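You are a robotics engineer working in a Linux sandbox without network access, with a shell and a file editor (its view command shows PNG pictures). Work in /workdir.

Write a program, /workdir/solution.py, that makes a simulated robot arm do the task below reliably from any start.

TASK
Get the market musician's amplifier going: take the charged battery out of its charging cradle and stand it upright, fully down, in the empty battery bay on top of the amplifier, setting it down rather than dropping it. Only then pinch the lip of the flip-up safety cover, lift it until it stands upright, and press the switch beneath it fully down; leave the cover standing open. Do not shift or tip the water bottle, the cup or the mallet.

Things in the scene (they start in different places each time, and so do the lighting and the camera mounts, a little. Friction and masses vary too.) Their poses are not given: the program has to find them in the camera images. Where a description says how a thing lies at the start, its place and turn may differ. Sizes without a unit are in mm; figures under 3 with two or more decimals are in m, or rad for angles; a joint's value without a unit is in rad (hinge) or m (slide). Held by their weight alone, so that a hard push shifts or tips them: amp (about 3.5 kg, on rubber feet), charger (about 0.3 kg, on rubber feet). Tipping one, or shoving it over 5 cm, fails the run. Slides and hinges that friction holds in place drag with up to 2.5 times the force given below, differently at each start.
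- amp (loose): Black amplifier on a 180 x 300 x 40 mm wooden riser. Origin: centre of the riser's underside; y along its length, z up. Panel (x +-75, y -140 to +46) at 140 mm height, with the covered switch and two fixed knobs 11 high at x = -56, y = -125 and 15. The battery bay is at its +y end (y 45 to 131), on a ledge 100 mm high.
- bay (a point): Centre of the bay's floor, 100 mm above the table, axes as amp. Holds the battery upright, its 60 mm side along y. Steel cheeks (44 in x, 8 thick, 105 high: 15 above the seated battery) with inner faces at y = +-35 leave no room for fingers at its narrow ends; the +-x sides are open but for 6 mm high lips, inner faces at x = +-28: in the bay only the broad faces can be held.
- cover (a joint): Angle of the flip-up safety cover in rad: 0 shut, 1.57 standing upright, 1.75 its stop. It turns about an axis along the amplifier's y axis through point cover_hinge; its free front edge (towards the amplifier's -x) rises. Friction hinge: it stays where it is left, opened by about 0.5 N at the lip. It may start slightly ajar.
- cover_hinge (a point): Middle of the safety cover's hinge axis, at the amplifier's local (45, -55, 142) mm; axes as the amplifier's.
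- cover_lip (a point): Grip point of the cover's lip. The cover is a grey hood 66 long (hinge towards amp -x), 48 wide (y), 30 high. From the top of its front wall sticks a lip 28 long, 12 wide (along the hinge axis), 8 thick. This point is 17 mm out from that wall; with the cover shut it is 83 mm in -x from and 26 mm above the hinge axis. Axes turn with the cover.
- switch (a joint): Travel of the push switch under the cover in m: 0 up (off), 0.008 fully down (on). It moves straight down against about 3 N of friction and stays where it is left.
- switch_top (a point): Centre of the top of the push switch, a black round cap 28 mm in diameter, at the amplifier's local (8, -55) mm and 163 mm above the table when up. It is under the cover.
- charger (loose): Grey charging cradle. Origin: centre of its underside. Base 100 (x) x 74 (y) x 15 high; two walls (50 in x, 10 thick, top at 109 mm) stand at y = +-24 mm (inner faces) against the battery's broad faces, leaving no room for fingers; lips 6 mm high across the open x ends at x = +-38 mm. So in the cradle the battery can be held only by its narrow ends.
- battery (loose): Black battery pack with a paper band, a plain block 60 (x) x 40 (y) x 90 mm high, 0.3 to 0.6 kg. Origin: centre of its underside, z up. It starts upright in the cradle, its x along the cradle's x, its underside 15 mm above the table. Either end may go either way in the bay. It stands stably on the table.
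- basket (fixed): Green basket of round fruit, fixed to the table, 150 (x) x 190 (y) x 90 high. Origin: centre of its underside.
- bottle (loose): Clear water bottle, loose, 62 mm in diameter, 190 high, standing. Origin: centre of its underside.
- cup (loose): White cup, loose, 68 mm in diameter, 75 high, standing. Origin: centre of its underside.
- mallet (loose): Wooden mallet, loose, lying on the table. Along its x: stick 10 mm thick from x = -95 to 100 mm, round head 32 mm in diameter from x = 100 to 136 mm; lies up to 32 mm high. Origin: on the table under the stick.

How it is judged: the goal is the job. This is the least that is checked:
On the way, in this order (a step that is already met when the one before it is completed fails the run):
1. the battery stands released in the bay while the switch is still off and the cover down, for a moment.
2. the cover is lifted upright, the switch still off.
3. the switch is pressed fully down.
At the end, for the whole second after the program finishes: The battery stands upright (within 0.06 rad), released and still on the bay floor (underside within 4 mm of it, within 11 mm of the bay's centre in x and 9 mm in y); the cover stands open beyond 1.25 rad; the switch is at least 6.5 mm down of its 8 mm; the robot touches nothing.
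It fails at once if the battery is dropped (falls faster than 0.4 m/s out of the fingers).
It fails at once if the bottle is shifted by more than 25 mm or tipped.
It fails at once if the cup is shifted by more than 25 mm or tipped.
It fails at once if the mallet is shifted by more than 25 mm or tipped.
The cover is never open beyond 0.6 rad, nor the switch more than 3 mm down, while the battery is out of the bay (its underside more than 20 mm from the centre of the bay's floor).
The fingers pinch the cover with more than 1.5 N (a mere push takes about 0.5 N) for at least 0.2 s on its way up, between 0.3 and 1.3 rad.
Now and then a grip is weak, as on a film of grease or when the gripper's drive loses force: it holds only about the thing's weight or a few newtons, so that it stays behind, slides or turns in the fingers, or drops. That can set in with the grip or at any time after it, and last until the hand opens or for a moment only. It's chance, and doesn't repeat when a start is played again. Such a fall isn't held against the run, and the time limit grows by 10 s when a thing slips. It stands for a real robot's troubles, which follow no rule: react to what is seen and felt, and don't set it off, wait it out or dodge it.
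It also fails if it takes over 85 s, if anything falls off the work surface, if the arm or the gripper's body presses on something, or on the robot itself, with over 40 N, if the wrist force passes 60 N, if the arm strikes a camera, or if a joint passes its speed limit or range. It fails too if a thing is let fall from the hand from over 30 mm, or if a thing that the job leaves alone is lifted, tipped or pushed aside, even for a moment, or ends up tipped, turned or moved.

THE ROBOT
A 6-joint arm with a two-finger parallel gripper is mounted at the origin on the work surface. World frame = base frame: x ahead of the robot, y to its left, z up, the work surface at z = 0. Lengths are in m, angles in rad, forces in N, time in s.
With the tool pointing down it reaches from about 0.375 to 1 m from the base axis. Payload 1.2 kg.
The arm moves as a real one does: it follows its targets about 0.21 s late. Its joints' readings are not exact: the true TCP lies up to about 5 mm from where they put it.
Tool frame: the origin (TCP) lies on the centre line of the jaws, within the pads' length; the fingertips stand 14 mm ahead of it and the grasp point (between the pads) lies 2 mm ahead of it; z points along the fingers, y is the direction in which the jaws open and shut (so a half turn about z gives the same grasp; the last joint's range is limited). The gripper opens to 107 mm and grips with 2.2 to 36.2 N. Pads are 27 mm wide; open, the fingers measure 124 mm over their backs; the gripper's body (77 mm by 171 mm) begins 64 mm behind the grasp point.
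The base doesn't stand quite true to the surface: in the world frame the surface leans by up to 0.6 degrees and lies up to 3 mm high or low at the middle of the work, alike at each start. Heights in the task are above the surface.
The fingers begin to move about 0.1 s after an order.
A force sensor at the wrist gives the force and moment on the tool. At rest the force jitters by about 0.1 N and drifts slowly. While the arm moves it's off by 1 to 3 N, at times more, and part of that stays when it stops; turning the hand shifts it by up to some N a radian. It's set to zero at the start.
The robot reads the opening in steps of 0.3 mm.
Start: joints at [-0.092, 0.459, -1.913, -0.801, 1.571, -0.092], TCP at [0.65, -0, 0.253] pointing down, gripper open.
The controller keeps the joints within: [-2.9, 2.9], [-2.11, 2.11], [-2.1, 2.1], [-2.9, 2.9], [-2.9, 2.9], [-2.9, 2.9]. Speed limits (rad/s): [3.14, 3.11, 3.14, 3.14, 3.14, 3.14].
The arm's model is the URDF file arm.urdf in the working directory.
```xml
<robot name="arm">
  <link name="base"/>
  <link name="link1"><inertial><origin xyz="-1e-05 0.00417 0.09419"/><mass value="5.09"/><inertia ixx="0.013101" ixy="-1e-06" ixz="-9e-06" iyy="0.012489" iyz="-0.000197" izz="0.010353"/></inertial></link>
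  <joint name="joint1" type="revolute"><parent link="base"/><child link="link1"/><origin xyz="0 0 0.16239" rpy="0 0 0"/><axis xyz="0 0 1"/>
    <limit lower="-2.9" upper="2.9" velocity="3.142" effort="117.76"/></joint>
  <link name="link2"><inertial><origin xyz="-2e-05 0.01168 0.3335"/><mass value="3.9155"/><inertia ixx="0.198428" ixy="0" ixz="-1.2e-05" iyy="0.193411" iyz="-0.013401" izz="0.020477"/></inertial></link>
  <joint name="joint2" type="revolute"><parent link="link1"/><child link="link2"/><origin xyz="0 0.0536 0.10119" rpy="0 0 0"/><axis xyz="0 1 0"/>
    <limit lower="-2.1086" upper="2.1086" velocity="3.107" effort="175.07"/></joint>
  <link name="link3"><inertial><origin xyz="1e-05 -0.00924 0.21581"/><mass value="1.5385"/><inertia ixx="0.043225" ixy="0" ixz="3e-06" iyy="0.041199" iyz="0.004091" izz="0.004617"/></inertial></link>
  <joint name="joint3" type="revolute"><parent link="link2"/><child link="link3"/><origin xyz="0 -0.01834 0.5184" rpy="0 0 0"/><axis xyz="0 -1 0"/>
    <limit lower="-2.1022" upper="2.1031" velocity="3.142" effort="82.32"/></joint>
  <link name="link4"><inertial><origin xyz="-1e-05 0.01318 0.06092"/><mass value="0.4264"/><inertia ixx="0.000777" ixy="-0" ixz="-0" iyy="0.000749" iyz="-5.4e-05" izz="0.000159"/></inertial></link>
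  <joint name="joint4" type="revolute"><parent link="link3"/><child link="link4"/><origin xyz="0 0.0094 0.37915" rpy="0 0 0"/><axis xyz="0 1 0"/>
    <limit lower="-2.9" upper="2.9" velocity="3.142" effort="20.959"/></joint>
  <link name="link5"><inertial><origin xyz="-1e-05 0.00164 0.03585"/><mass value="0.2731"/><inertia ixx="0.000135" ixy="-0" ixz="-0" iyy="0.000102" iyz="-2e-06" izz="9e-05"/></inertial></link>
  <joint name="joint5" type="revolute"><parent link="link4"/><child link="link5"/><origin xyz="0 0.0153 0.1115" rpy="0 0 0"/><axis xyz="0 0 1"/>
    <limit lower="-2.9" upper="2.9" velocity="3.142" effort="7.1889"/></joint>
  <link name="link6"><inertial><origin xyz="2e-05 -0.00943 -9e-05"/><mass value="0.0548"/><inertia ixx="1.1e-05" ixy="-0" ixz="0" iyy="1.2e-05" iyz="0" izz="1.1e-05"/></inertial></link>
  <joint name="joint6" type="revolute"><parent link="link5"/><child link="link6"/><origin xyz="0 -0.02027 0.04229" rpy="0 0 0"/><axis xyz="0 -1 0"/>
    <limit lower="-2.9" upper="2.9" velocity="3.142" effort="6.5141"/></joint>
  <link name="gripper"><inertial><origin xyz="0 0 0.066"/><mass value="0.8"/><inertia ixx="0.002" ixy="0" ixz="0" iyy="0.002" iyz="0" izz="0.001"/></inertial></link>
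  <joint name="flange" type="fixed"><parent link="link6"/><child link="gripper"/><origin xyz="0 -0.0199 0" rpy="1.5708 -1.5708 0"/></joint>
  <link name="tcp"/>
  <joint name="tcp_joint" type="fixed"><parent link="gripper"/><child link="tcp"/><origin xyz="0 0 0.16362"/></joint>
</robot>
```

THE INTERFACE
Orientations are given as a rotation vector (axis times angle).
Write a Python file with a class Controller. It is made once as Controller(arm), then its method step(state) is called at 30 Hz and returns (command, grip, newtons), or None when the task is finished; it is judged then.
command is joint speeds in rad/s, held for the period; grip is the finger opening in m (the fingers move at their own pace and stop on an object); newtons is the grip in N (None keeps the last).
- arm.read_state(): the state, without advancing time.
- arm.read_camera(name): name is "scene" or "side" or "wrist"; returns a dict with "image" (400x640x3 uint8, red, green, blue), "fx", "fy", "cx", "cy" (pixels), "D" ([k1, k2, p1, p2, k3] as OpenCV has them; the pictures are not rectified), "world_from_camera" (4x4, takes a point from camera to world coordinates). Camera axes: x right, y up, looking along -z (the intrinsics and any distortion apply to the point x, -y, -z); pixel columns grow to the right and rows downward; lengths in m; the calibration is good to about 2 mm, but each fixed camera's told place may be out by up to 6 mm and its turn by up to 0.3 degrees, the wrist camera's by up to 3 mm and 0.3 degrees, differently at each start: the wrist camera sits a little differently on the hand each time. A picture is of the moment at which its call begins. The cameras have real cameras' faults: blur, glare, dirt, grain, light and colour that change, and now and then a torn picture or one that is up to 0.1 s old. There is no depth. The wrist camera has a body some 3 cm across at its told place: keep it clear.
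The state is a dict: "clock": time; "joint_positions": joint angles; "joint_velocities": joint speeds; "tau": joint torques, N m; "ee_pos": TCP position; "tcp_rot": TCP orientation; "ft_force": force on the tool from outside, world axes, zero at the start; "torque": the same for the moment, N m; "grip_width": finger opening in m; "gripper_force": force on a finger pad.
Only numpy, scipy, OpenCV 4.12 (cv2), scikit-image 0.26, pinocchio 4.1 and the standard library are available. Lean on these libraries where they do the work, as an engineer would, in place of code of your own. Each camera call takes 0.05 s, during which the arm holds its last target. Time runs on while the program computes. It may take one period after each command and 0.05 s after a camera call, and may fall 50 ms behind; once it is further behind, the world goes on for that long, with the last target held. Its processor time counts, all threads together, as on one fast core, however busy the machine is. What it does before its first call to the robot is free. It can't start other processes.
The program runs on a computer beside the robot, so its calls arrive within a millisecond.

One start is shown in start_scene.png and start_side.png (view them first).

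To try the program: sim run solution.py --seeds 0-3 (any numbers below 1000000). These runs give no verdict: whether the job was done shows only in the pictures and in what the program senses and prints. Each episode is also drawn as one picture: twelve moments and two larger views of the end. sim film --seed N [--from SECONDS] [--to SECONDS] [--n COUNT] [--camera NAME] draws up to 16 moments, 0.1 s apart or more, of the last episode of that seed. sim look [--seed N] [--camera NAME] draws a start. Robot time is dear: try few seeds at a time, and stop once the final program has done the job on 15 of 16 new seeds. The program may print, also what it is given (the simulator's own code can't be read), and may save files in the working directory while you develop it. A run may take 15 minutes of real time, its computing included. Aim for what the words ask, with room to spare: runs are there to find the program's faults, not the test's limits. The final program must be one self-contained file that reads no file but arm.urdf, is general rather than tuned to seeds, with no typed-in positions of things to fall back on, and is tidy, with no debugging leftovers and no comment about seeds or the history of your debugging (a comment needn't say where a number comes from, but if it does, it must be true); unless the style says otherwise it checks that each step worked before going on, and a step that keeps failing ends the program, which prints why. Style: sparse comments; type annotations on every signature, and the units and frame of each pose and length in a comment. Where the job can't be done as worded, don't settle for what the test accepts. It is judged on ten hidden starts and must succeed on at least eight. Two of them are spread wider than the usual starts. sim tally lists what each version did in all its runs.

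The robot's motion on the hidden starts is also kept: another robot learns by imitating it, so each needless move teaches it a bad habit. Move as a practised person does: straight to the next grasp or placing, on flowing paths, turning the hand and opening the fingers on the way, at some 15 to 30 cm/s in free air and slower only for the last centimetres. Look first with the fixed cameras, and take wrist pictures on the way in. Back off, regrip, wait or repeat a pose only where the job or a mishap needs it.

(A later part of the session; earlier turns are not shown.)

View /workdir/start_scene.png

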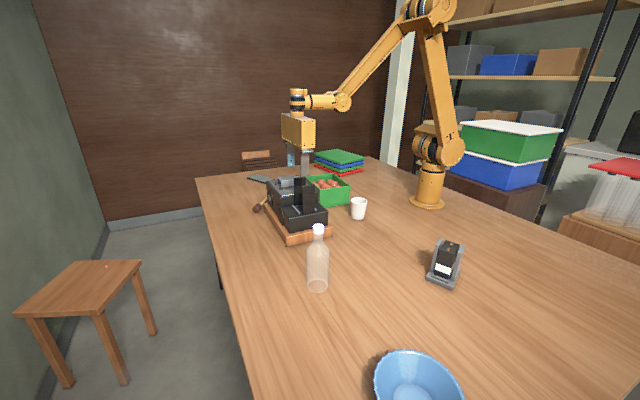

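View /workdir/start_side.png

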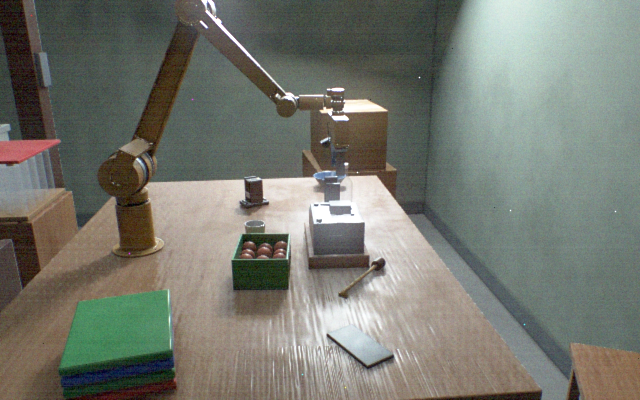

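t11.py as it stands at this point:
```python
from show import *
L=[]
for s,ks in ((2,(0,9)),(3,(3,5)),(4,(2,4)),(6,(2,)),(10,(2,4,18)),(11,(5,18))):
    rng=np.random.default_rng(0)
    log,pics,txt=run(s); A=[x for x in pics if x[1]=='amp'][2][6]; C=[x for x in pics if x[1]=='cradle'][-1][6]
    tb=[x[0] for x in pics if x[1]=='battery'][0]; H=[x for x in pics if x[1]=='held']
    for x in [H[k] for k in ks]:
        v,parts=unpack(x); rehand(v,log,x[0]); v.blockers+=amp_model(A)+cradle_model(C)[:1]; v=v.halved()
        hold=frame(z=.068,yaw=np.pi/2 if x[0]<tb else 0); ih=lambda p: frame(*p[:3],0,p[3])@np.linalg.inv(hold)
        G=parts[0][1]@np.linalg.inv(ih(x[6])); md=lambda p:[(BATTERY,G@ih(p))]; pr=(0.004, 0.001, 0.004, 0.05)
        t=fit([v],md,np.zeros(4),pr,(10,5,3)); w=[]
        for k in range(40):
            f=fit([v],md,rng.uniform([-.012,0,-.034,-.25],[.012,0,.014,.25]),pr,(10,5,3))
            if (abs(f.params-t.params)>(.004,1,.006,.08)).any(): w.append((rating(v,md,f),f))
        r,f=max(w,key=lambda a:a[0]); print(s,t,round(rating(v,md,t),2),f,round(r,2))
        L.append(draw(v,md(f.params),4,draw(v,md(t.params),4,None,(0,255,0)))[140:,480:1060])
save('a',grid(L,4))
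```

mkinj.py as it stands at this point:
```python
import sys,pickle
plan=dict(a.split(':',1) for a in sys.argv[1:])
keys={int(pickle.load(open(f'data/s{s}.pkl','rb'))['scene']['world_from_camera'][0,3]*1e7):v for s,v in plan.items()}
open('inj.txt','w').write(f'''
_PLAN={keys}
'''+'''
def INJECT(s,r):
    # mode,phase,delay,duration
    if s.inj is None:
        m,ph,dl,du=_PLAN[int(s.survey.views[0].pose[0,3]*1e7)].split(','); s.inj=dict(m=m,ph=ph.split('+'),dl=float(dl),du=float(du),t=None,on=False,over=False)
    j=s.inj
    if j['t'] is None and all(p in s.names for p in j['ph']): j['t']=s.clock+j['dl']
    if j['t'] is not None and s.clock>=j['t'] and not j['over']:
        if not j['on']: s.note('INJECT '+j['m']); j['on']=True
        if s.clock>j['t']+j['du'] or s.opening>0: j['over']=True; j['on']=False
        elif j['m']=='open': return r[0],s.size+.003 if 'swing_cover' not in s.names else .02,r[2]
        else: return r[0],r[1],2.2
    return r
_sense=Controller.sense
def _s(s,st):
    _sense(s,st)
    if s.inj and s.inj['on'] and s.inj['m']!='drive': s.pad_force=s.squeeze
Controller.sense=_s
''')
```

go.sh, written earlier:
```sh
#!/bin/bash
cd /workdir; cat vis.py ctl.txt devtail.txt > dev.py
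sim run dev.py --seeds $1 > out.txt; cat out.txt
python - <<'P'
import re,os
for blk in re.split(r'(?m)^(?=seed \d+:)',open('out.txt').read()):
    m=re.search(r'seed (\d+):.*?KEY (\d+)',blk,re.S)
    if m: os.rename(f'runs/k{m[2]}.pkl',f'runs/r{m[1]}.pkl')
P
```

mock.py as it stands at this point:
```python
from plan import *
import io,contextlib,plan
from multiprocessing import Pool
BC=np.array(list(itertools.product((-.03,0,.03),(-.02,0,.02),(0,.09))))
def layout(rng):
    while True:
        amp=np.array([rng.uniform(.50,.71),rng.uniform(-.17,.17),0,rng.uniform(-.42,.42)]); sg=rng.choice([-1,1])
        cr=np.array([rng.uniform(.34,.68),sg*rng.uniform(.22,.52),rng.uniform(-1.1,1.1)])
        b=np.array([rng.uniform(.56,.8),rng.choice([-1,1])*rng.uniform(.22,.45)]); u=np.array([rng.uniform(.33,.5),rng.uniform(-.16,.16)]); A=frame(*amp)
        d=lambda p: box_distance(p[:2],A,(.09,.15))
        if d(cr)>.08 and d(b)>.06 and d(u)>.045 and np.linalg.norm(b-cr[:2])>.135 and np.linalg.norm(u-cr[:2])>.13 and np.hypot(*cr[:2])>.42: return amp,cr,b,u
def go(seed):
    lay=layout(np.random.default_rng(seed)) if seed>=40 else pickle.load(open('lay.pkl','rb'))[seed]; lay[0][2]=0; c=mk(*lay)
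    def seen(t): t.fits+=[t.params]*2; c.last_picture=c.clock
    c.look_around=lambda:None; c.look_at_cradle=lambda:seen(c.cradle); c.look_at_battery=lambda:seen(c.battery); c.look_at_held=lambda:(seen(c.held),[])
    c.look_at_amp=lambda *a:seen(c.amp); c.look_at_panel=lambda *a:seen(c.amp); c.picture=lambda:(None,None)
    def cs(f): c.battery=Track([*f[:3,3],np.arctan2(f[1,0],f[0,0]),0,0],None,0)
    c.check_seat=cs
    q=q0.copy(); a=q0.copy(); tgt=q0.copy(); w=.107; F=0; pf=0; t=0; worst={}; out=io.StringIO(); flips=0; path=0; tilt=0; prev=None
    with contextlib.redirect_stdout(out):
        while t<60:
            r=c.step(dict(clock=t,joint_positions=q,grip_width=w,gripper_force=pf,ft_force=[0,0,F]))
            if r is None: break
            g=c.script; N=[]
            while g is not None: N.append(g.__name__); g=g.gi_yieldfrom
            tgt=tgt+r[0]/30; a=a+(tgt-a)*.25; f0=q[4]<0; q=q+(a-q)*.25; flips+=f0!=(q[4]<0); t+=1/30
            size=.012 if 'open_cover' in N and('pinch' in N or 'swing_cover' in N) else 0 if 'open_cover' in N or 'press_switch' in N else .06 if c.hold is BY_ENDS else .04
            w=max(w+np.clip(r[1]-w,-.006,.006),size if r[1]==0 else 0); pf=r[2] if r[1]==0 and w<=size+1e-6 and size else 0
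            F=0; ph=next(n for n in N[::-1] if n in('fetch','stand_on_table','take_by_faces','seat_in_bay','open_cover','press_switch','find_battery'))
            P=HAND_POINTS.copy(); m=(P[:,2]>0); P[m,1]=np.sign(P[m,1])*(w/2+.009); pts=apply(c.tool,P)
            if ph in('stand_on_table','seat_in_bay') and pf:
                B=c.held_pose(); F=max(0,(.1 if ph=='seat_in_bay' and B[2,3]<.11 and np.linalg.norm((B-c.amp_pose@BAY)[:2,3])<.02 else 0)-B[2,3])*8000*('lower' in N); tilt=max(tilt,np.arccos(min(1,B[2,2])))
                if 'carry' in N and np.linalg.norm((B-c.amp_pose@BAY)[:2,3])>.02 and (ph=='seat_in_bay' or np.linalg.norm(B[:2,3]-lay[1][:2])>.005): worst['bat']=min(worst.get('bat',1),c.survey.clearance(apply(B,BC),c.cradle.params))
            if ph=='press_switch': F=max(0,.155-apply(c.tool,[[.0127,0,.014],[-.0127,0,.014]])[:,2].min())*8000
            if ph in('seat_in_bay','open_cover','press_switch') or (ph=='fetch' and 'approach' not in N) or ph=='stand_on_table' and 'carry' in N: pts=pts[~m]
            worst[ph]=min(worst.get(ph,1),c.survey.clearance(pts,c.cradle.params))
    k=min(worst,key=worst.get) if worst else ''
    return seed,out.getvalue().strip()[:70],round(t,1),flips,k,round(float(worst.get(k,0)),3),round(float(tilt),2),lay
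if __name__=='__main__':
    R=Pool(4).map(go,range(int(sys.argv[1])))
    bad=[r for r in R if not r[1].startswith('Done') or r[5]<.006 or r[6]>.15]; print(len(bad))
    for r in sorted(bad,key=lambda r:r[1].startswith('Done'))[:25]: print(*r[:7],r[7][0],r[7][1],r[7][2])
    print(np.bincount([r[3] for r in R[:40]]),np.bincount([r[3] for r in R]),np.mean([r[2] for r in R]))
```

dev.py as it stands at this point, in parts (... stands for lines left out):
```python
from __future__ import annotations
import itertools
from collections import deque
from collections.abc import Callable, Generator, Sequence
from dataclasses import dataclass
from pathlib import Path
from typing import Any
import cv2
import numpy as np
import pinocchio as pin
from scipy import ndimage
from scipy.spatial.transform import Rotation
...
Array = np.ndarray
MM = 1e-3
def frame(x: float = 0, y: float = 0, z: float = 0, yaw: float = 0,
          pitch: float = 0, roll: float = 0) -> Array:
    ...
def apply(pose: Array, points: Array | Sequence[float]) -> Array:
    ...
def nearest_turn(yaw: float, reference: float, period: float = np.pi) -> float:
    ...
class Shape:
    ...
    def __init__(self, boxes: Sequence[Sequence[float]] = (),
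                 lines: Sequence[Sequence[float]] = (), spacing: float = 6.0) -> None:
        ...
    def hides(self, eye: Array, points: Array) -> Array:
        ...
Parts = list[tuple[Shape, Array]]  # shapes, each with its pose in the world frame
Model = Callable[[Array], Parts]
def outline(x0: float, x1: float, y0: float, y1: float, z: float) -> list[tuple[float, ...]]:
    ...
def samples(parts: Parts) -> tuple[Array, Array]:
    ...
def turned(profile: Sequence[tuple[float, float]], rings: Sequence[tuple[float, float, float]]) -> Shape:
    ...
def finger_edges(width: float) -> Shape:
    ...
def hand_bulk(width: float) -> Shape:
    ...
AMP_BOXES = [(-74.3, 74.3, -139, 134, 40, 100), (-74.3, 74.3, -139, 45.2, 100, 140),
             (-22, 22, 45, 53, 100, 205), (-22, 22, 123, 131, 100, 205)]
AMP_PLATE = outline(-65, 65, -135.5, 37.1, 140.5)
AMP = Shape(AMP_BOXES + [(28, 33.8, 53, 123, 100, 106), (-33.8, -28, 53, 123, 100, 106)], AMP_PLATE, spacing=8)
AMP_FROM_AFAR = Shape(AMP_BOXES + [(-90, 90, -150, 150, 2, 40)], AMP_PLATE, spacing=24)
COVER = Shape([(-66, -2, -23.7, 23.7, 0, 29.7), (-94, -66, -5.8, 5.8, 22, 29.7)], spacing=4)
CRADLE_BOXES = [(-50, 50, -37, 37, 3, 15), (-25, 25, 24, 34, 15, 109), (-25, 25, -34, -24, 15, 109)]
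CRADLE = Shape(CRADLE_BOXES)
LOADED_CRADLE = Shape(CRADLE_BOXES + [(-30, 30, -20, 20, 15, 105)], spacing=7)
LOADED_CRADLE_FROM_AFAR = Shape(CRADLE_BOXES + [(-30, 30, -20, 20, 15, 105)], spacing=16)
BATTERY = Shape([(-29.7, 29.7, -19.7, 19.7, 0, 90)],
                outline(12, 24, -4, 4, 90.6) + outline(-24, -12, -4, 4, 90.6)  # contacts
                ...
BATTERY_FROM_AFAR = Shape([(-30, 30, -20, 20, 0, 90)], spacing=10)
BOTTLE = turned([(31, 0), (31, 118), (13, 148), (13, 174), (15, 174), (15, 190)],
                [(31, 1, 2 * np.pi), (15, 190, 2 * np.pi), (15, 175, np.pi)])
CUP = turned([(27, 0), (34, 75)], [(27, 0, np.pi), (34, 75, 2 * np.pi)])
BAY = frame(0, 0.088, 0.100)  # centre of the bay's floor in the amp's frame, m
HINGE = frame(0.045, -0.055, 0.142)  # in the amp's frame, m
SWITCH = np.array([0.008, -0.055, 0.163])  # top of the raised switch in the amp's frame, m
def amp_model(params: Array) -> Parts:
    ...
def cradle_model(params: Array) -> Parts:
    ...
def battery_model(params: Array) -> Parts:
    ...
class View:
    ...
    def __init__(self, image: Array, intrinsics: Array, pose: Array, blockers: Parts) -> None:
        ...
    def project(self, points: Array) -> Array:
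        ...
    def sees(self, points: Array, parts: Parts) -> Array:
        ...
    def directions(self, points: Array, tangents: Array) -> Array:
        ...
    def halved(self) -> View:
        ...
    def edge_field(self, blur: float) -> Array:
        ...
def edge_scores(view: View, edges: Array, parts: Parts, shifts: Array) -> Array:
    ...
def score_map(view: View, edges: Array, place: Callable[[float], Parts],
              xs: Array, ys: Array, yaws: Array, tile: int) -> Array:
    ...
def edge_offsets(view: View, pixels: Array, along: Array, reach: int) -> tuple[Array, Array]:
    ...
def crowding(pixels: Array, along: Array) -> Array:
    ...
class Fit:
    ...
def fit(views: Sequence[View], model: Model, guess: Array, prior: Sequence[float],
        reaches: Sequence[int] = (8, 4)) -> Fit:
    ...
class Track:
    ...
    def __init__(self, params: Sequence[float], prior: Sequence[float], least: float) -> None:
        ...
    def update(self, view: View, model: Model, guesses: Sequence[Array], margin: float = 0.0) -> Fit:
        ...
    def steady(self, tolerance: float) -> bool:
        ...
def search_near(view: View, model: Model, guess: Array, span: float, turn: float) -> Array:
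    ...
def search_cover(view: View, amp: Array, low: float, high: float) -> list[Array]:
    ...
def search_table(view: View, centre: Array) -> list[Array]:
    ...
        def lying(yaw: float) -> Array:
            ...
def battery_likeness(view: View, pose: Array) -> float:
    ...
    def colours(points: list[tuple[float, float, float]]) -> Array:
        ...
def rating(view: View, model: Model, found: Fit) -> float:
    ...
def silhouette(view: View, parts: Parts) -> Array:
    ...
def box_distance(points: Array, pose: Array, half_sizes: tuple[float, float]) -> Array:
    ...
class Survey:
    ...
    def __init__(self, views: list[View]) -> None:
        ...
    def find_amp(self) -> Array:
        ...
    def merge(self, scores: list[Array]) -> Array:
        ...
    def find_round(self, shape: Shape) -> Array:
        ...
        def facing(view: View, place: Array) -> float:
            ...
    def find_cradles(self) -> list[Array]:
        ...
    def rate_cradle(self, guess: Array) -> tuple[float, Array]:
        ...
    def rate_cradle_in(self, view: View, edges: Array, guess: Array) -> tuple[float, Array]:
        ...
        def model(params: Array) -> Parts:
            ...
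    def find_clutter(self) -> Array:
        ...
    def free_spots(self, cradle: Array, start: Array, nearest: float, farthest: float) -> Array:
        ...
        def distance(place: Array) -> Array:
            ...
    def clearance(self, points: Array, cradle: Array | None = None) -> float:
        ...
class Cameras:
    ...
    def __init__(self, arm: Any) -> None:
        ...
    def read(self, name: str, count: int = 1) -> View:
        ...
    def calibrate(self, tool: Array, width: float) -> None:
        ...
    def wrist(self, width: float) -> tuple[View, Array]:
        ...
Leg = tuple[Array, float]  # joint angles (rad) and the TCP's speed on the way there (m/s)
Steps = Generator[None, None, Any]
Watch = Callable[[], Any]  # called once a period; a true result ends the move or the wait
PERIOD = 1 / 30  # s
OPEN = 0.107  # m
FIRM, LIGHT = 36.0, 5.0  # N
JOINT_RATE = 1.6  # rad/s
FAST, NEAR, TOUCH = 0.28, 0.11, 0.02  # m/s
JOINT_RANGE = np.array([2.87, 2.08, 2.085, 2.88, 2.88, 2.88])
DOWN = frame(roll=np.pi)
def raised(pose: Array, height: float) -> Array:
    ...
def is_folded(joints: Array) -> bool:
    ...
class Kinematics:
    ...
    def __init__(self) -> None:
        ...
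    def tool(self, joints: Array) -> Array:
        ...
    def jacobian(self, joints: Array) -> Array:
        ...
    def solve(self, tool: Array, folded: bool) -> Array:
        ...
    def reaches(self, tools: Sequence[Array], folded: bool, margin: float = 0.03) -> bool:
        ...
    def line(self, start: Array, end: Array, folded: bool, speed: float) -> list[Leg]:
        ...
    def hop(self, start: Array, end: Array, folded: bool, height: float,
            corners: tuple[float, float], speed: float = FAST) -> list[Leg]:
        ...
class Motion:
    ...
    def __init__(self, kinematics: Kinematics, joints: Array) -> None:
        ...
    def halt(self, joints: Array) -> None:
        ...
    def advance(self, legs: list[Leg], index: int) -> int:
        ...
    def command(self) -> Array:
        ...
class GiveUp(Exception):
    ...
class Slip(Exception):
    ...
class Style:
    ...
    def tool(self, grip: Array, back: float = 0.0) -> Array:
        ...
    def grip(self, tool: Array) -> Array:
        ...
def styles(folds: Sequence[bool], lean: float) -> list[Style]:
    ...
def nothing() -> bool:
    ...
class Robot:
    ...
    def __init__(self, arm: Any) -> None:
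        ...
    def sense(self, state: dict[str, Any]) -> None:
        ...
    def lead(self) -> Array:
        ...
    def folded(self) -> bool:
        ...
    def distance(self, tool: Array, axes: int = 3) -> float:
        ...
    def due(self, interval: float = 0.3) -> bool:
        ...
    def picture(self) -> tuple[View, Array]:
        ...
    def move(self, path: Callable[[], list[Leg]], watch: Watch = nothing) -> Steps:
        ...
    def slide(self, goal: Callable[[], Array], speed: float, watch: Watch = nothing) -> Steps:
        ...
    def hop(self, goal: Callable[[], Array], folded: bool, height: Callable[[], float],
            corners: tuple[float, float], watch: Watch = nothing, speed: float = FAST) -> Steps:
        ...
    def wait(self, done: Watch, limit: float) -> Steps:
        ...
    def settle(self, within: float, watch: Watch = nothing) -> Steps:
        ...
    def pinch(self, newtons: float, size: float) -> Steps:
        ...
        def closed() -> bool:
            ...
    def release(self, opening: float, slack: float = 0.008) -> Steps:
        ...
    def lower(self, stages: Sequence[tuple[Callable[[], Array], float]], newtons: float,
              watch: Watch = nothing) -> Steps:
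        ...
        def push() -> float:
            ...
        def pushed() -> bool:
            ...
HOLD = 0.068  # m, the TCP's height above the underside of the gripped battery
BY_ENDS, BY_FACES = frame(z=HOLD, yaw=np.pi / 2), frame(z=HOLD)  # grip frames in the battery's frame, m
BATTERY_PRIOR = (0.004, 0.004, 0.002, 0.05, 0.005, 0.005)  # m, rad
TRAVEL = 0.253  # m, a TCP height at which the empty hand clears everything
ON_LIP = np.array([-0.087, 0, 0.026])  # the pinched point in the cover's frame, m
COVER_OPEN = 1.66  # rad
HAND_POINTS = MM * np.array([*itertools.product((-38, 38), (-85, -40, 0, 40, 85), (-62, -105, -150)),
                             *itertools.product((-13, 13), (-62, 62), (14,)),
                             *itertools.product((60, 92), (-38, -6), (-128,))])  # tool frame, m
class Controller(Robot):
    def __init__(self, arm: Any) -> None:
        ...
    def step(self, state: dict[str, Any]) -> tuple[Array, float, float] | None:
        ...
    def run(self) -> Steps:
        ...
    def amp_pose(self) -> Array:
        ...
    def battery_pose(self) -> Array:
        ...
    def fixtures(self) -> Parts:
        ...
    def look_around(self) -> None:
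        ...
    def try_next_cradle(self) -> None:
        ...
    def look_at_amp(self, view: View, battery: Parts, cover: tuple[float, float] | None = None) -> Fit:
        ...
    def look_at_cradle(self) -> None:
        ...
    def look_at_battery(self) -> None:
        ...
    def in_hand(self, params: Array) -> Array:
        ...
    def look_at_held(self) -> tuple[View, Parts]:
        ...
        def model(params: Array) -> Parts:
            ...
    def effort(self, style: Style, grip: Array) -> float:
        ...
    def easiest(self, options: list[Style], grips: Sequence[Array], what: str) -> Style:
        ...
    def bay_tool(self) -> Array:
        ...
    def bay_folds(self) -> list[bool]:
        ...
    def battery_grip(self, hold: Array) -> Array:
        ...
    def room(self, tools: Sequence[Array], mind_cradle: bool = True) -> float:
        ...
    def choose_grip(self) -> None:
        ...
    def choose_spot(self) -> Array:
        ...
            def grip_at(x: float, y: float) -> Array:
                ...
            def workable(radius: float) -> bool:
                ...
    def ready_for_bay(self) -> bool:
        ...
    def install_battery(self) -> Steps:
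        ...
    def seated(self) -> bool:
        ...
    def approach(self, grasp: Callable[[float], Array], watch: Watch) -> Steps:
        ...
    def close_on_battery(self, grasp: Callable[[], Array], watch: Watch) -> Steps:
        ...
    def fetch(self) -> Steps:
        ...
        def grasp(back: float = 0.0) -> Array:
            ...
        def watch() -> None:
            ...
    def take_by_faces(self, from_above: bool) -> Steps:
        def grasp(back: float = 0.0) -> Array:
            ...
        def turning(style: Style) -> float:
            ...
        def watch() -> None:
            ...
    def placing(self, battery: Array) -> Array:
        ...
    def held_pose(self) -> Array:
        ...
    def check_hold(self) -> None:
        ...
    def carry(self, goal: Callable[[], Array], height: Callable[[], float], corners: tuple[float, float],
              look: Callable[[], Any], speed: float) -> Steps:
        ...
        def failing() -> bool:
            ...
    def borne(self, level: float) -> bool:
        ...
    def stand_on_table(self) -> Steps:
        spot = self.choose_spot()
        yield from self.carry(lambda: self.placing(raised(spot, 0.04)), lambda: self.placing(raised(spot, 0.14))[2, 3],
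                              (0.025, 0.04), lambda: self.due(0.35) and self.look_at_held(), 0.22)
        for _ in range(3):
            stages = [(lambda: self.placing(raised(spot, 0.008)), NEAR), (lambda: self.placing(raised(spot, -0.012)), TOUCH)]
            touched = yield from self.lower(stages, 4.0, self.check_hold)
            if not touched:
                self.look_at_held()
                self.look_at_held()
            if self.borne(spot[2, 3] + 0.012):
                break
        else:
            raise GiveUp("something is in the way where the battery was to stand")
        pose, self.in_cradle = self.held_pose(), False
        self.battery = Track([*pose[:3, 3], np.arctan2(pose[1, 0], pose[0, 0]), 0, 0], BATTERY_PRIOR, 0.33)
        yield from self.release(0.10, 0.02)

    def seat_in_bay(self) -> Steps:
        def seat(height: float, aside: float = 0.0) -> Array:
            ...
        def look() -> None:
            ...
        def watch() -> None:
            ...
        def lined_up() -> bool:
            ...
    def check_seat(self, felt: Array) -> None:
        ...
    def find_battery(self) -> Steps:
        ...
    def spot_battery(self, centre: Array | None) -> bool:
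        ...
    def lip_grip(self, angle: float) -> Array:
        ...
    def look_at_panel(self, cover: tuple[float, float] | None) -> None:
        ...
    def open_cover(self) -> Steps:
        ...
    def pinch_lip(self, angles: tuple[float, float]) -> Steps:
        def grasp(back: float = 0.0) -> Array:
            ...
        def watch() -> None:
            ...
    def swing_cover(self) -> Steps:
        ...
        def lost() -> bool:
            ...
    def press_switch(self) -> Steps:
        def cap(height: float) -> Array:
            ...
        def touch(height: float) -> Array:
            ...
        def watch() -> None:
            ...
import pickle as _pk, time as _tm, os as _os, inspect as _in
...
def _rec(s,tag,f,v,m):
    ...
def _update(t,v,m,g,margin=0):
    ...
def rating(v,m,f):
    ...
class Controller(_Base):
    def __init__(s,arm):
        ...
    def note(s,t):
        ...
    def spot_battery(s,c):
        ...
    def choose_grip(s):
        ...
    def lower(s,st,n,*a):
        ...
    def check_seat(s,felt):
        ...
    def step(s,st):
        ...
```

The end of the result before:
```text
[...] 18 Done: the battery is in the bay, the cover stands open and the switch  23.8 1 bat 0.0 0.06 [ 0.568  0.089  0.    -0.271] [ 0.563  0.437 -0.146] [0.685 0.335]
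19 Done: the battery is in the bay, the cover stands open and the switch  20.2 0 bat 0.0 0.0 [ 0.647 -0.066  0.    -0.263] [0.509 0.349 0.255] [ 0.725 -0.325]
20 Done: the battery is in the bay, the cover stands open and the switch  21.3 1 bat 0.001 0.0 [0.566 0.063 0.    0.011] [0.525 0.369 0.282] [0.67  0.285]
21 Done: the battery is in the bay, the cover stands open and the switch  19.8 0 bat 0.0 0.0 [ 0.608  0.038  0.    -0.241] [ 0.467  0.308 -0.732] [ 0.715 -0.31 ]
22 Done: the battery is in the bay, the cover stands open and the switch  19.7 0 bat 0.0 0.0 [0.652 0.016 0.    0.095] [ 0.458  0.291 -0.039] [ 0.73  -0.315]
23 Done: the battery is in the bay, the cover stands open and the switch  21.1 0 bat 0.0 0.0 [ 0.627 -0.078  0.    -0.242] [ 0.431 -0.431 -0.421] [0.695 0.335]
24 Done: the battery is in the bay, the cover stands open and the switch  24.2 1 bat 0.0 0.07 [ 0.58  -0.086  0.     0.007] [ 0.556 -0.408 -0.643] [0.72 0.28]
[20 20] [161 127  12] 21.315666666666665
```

```bash
cd /workdir; sed -i "s/worst\['bat'\]=min(worst.get('bat',1),c.survey.clearance(apply(B,BC),c.cradle.params))/cl=c.survey.clearance(apply(B,BC),c.cradle.params); worst['bat']=min(worst.get('bat',1),cl); DBG and cl<.012 and print(t,ph,cl,(np.linalg.inv(frame(*c.cradle.params[:4]))@B)[:3,3],(np.linalg.inv(c.amp_pose@BAY)@B)[:3,3],file=sys.stderr)/; s/^BC=/DBG=0;BC=/" mock.py; python -c "
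import mock; mock.DBG=1; mock.go(0)" 2>&1 | head -30
```

```text
3.9999999999999956 stand_on_table 0.0 [0.    0.005 0.104] [-0.002 -0.598  0.004]
4.033333333333329 stand_on_table 0.0003848377210217274 [0.    0.008 0.109] [-0.002 -0.596  0.009]
4.066666666666662 stand_on_table 0.005341412812168905 [-0.     0.011  0.114] [-0.001 -0.593  0.014]
4.099999999999995 stand_on_table 0.009734997805993892 [-0.001  0.015  0.119] [-0.001 -0.589  0.019]
```

```bash
cd /workdir; ls runs; cat > t11.py <<'E'
import pickle,sys,numpy as np
for s in sys.argv[1:]:
    log,pics,txt=pickle.load(open(f'runs/r{s}.pkl','rb'))
    i=np.argmax(log[:,14]>25); p0=log[i+3,1:4]; d=log[i:i+90,1:4]-p0
    o=[]
    for h in (.05,.08,.094,.1):
        j=np.argmax(d[:,2]>h); o.append('%.1f'%(1e3*np.hypot(*d[j,:2])))
    F=log[i:i+j+5,7:9]; print(s,o,'max lateral F %.1f'%np.linalg.norm(F-F[0],axis=1).max(),'top %.3f'%d[:60,2].max())
E
python t11.py 2 3 4 5 6 7 8 9 10 11 12 13
```

```text
r1.pkl
r10.pkl
r11.pkl
r12.pkl
r13.pkl
r14.pkl
r15.pkl
r16.pkl
r17.pkl
r18.pkl
r19.pkl
r2.pkl
r20.pkl
r3.pkl
r4.pkl
r5.pkl
r6.pkl
r7.pkl
r8.pkl
r9.pkl
2 ['0.2', '2.7', '11.4', '11.4'] max lateral F 2.9 top 0.122
3 ['0.6', '1.5', '9.1', '9.1'] max lateral F 2.5 top 0.124
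4 ['0.4', '1.7', '9.1', '9.1'] max lateral F 2.2 top 0.126
5 ['0.5', '1.6', '9.6', '9.6'] max lateral F 2.2 top 0.124
6 ['0.2', '1.7', '8.6', '8.6'] max lateral F 3.3 top 0.126
7 ['0.2', '3.0', '11.9', '11.9'] max lateral F 2.7 top 0.124
8 ['0.6', '1.5', '10.3', '10.3'] max lateral F 1.6 top 0.120
9 ['0.0', '2.6', '10.8', '10.8'] max lateral F 3.2 top 0.126
10 ['0.2', '2.9', '8.6', '11.1'] max lateral F 1.6 top 0.126
11 ['0.5', '4.4', '6.0', '8.0'] max lateral F 2.1 top 0.124
12 ['0.6', '1.9', '7.0', '9.5'] max lateral F 2.9 top 0.123
13 ['0.1', '3.2', '4.7', '6.6'] max lateral F 2.8 top 0.123
```

```bash
cd /workdir; python - <<'E'
s=open('task.txt').read()
s=s.replace('''lambda: self.placing(raised(spot, 0.14))[2, 3],
                              (0.025, 0.04)''','''lambda: self.placing(raised(spot, 0.15))[2, 3],
                              (0.012, 0.05)''')
open('task.txt','w').write(s)
E
sed -i 's/r\[5\]<.006/r[5]<.005/; s/\[:70\]/[:40]/' mock.py; OMP_NUM_THREADS=1 python mock.py 300
```

```text
0
[20 20] [161 127  12] 21.413666666666668
```

```bash
cd /workdir; ./go.sh 18,24,34
```

```text
seed 18: ran (29.02 s, 0.76 s of it while the program computed)
  peaks (forces smoothed over 0.04 s; joint_speed as a share of its limit): {'wrist_N': 14.81, 'joint_speed': 0.5}
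  printed:
    Done: the battery is in the bay, the cover stands open and the switch is down.
    0.0 grip f0 lean 0.00 bayf1 | 8.2 lower True 1.0 | 19.2 lower True 0.5 | 19.4 seat [0.8 1.3 0.5] tilt 0.003 | 27.0 lower True -0.7
    KEY 730084687 end 27.73 cover 1.66
seed 24: ran (29.54 s, 1.06 s of it while the program computed)
  peaks (forces smoothed over 0.04 s; joint_speed as a share of its limit): {'wrist_N': 14.97, 'joint_speed': 0.5}
  printed:
    Done: the battery is in the bay, the cover stands open and the switch is down.
    0.0 grip f0 lean 0.00 bayf1 | 8.3 lower True 0.5 | 19.8 lower True 0.8 | 20.0 seat [ 1.6 -0.3  0.7] tilt 0.003 | 27.5 lower True -0.2
    KEY 101388665 end 28.24 cover 1.64
seed 34: ran (26.17 s, 0.97 s of it while the program computed)
  peaks (forces smoothed over 0.04 s; joint_speed as a share of its limit): {'wrist_N': 14.75, 'joint_speed': 0.51}
  printed:
    Done: the battery is in the bay, the cover stands open and the switch is down.
    0.0 grip f1 lean 0.00 bayf1 | 9.8 lower True -0.4 | 16.4 lower True -0.2 | 16.6 seat [ 1.2 -0.7  0. ] tilt 0.001 | 24.1 lower True -0.3
    KEY 254467464 end 24.87 cover 1.62
seed 18 drawn, picture: /workdir/pics/film_68_18.png
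seed 24 drawn, picture: /workdir/pics/film_68_24.png
seed 34 drawn, picture: /workdir/pics/film_68_34.png
3 run
```

View /workdir/pics/film_68_24.png

```bash
cd /workdir; python t11.py 18 24 34; python mkinj.py 18:open,stand_on_table+lower,0.05,0.4 20:open,seat_in_bay+lower,0.9,0.4 22:open,seat_in_bay+carry,0.75,0.4; ./go.sh 18,20,22 inj.txt
```

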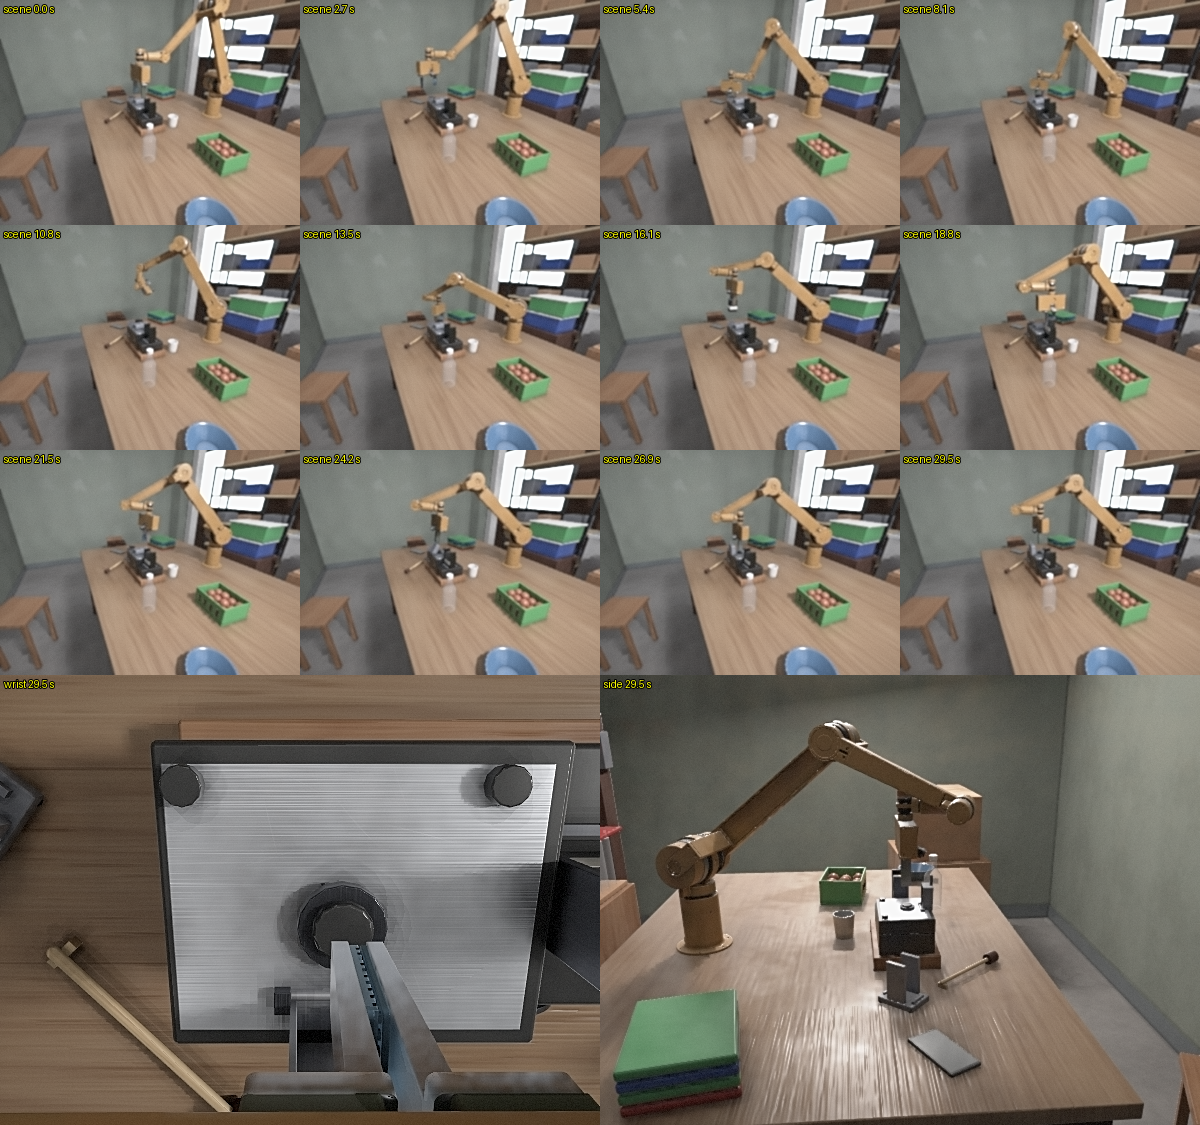

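```text
18 ['0.3', '0.0', '0.0', '0.4'] max lateral F 2.9 top 0.133
24 ['0.3', '0.4', '1.3', '1.3'] max lateral F 1.9 top 0.134
34 ['0.6', '0.4', '1.2', '1.2'] max lateral F 2.3 top 0.136
seed 18: ran (33.59 s, 1.46 s of it while the program computed)
  peaks (forces smoothed over 0.04 s; joint_speed as a share of its limit): {'wrist_N': 14.96, 'joint_speed': 0.51}
  printed:
    At 7.5 s the battery slipped out of the fingers; looking for it.
    Done: the battery is in the bay, the cover stands open and the switch is down.
    0.0 grip f0 lean 0.00 bayf1 | 7.0 INJECT open | 7.2 lower True 50.6 | 8.2 spot False [0.18 l0.00 [ 0.54  0.44  0.01 -0.31 -0.01  0.01]] [0.00 l0.00 [ 0.55  0.43  0.01 -0.23 -0.   -0.  ]] [0.00 l0.00 [0.58 0.16 0.1  1.31 0.   0.  ]] [0.00 l0.00 [0.57 0.14 0.1  1.15 0.   0.  ]] | 9.7 spot True [0.54 l0.47 [ 0.43  0.5  -0.01  3.16  0.    0.01]] [0.54 l0.47 [ 0.43  0.5  -0.01  0.02 -0.   -0.01]] [0.34 l0.08 [0.5  0.54 0.02 3.14 1.57 0.  ]] [0.33 l0.25 [ 0.38  0.5   0.03  0.01  1.57 -0.  ]] | 9.7 grip f1 lean 0.00 bayf1 | 17.6 lower True 2.5 | 23.6 lower True 0.6 | 23.8 seat [0.2 1.  0.5] tilt 0.007 | 31.6 lower True -0.7
    KEY 391711000 end 32.29 cover 1.65
seed 20: stopped at 25.39 s: the arm or the gripper's body pressed on something with over 40 N (arm forearm on amp_c8) (25.39 s, 2.16 s of it while the program computed)
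  peaks (forces smoothed over 0.04 s; joint_speed as a share of its limit): {'wrist_N': 44.79, 'joint_speed': 0.51}
  printed:
    At 16.1 s the battery slipped out of the fingers; looking for it.
seed 22: ran (29.8 s, 1.08 s of it while the program computed)
  peaks (forces smoothed over 0.04 s; joint_speed as a share of its limit): {'wrist_N': 24.8, 'joint_speed': 0.51}
  printed:
    At 11.7 s the battery slipped out of the fingers; looking for it.
    Done: the battery is in the bay, the cover stands open and the switch is down.
    0.0 grip f0 lean 0.70 bayf0 | 8.5 lower True 1.9 | 11.3 INJECT open | 12.1 spot True [0.61 l0.52 [ 0.61  0.35 -0.01 -0.04  0.01 -0.01]] [0.60 l0.50 [ 0.61  0.35 -0.01 -0.04  0.01 -0.01]] [0.25 l0.15 [ 0.45  0.29  0.01 -0.03  0.   -0.  ]] [0.19 l0.07 [ 0.46  0.28  0.01 -0.01  0.01 -0.01]] | 20.0 lower True 0.7 | 20.2 seat [2.8 0.4 0.1] tilt 0.001 | 27.8 lower True 0.4
    KEY 879936509 end 28.5 cover 1.56
seed 18 drawn, picture: /workdir/pics/film_71_18.png
seed 20 drawn, picture: /workdir/pics/film_71_20.png
seed 22 drawn, picture: /workdir/pics/film_71_22.png
3 run
```

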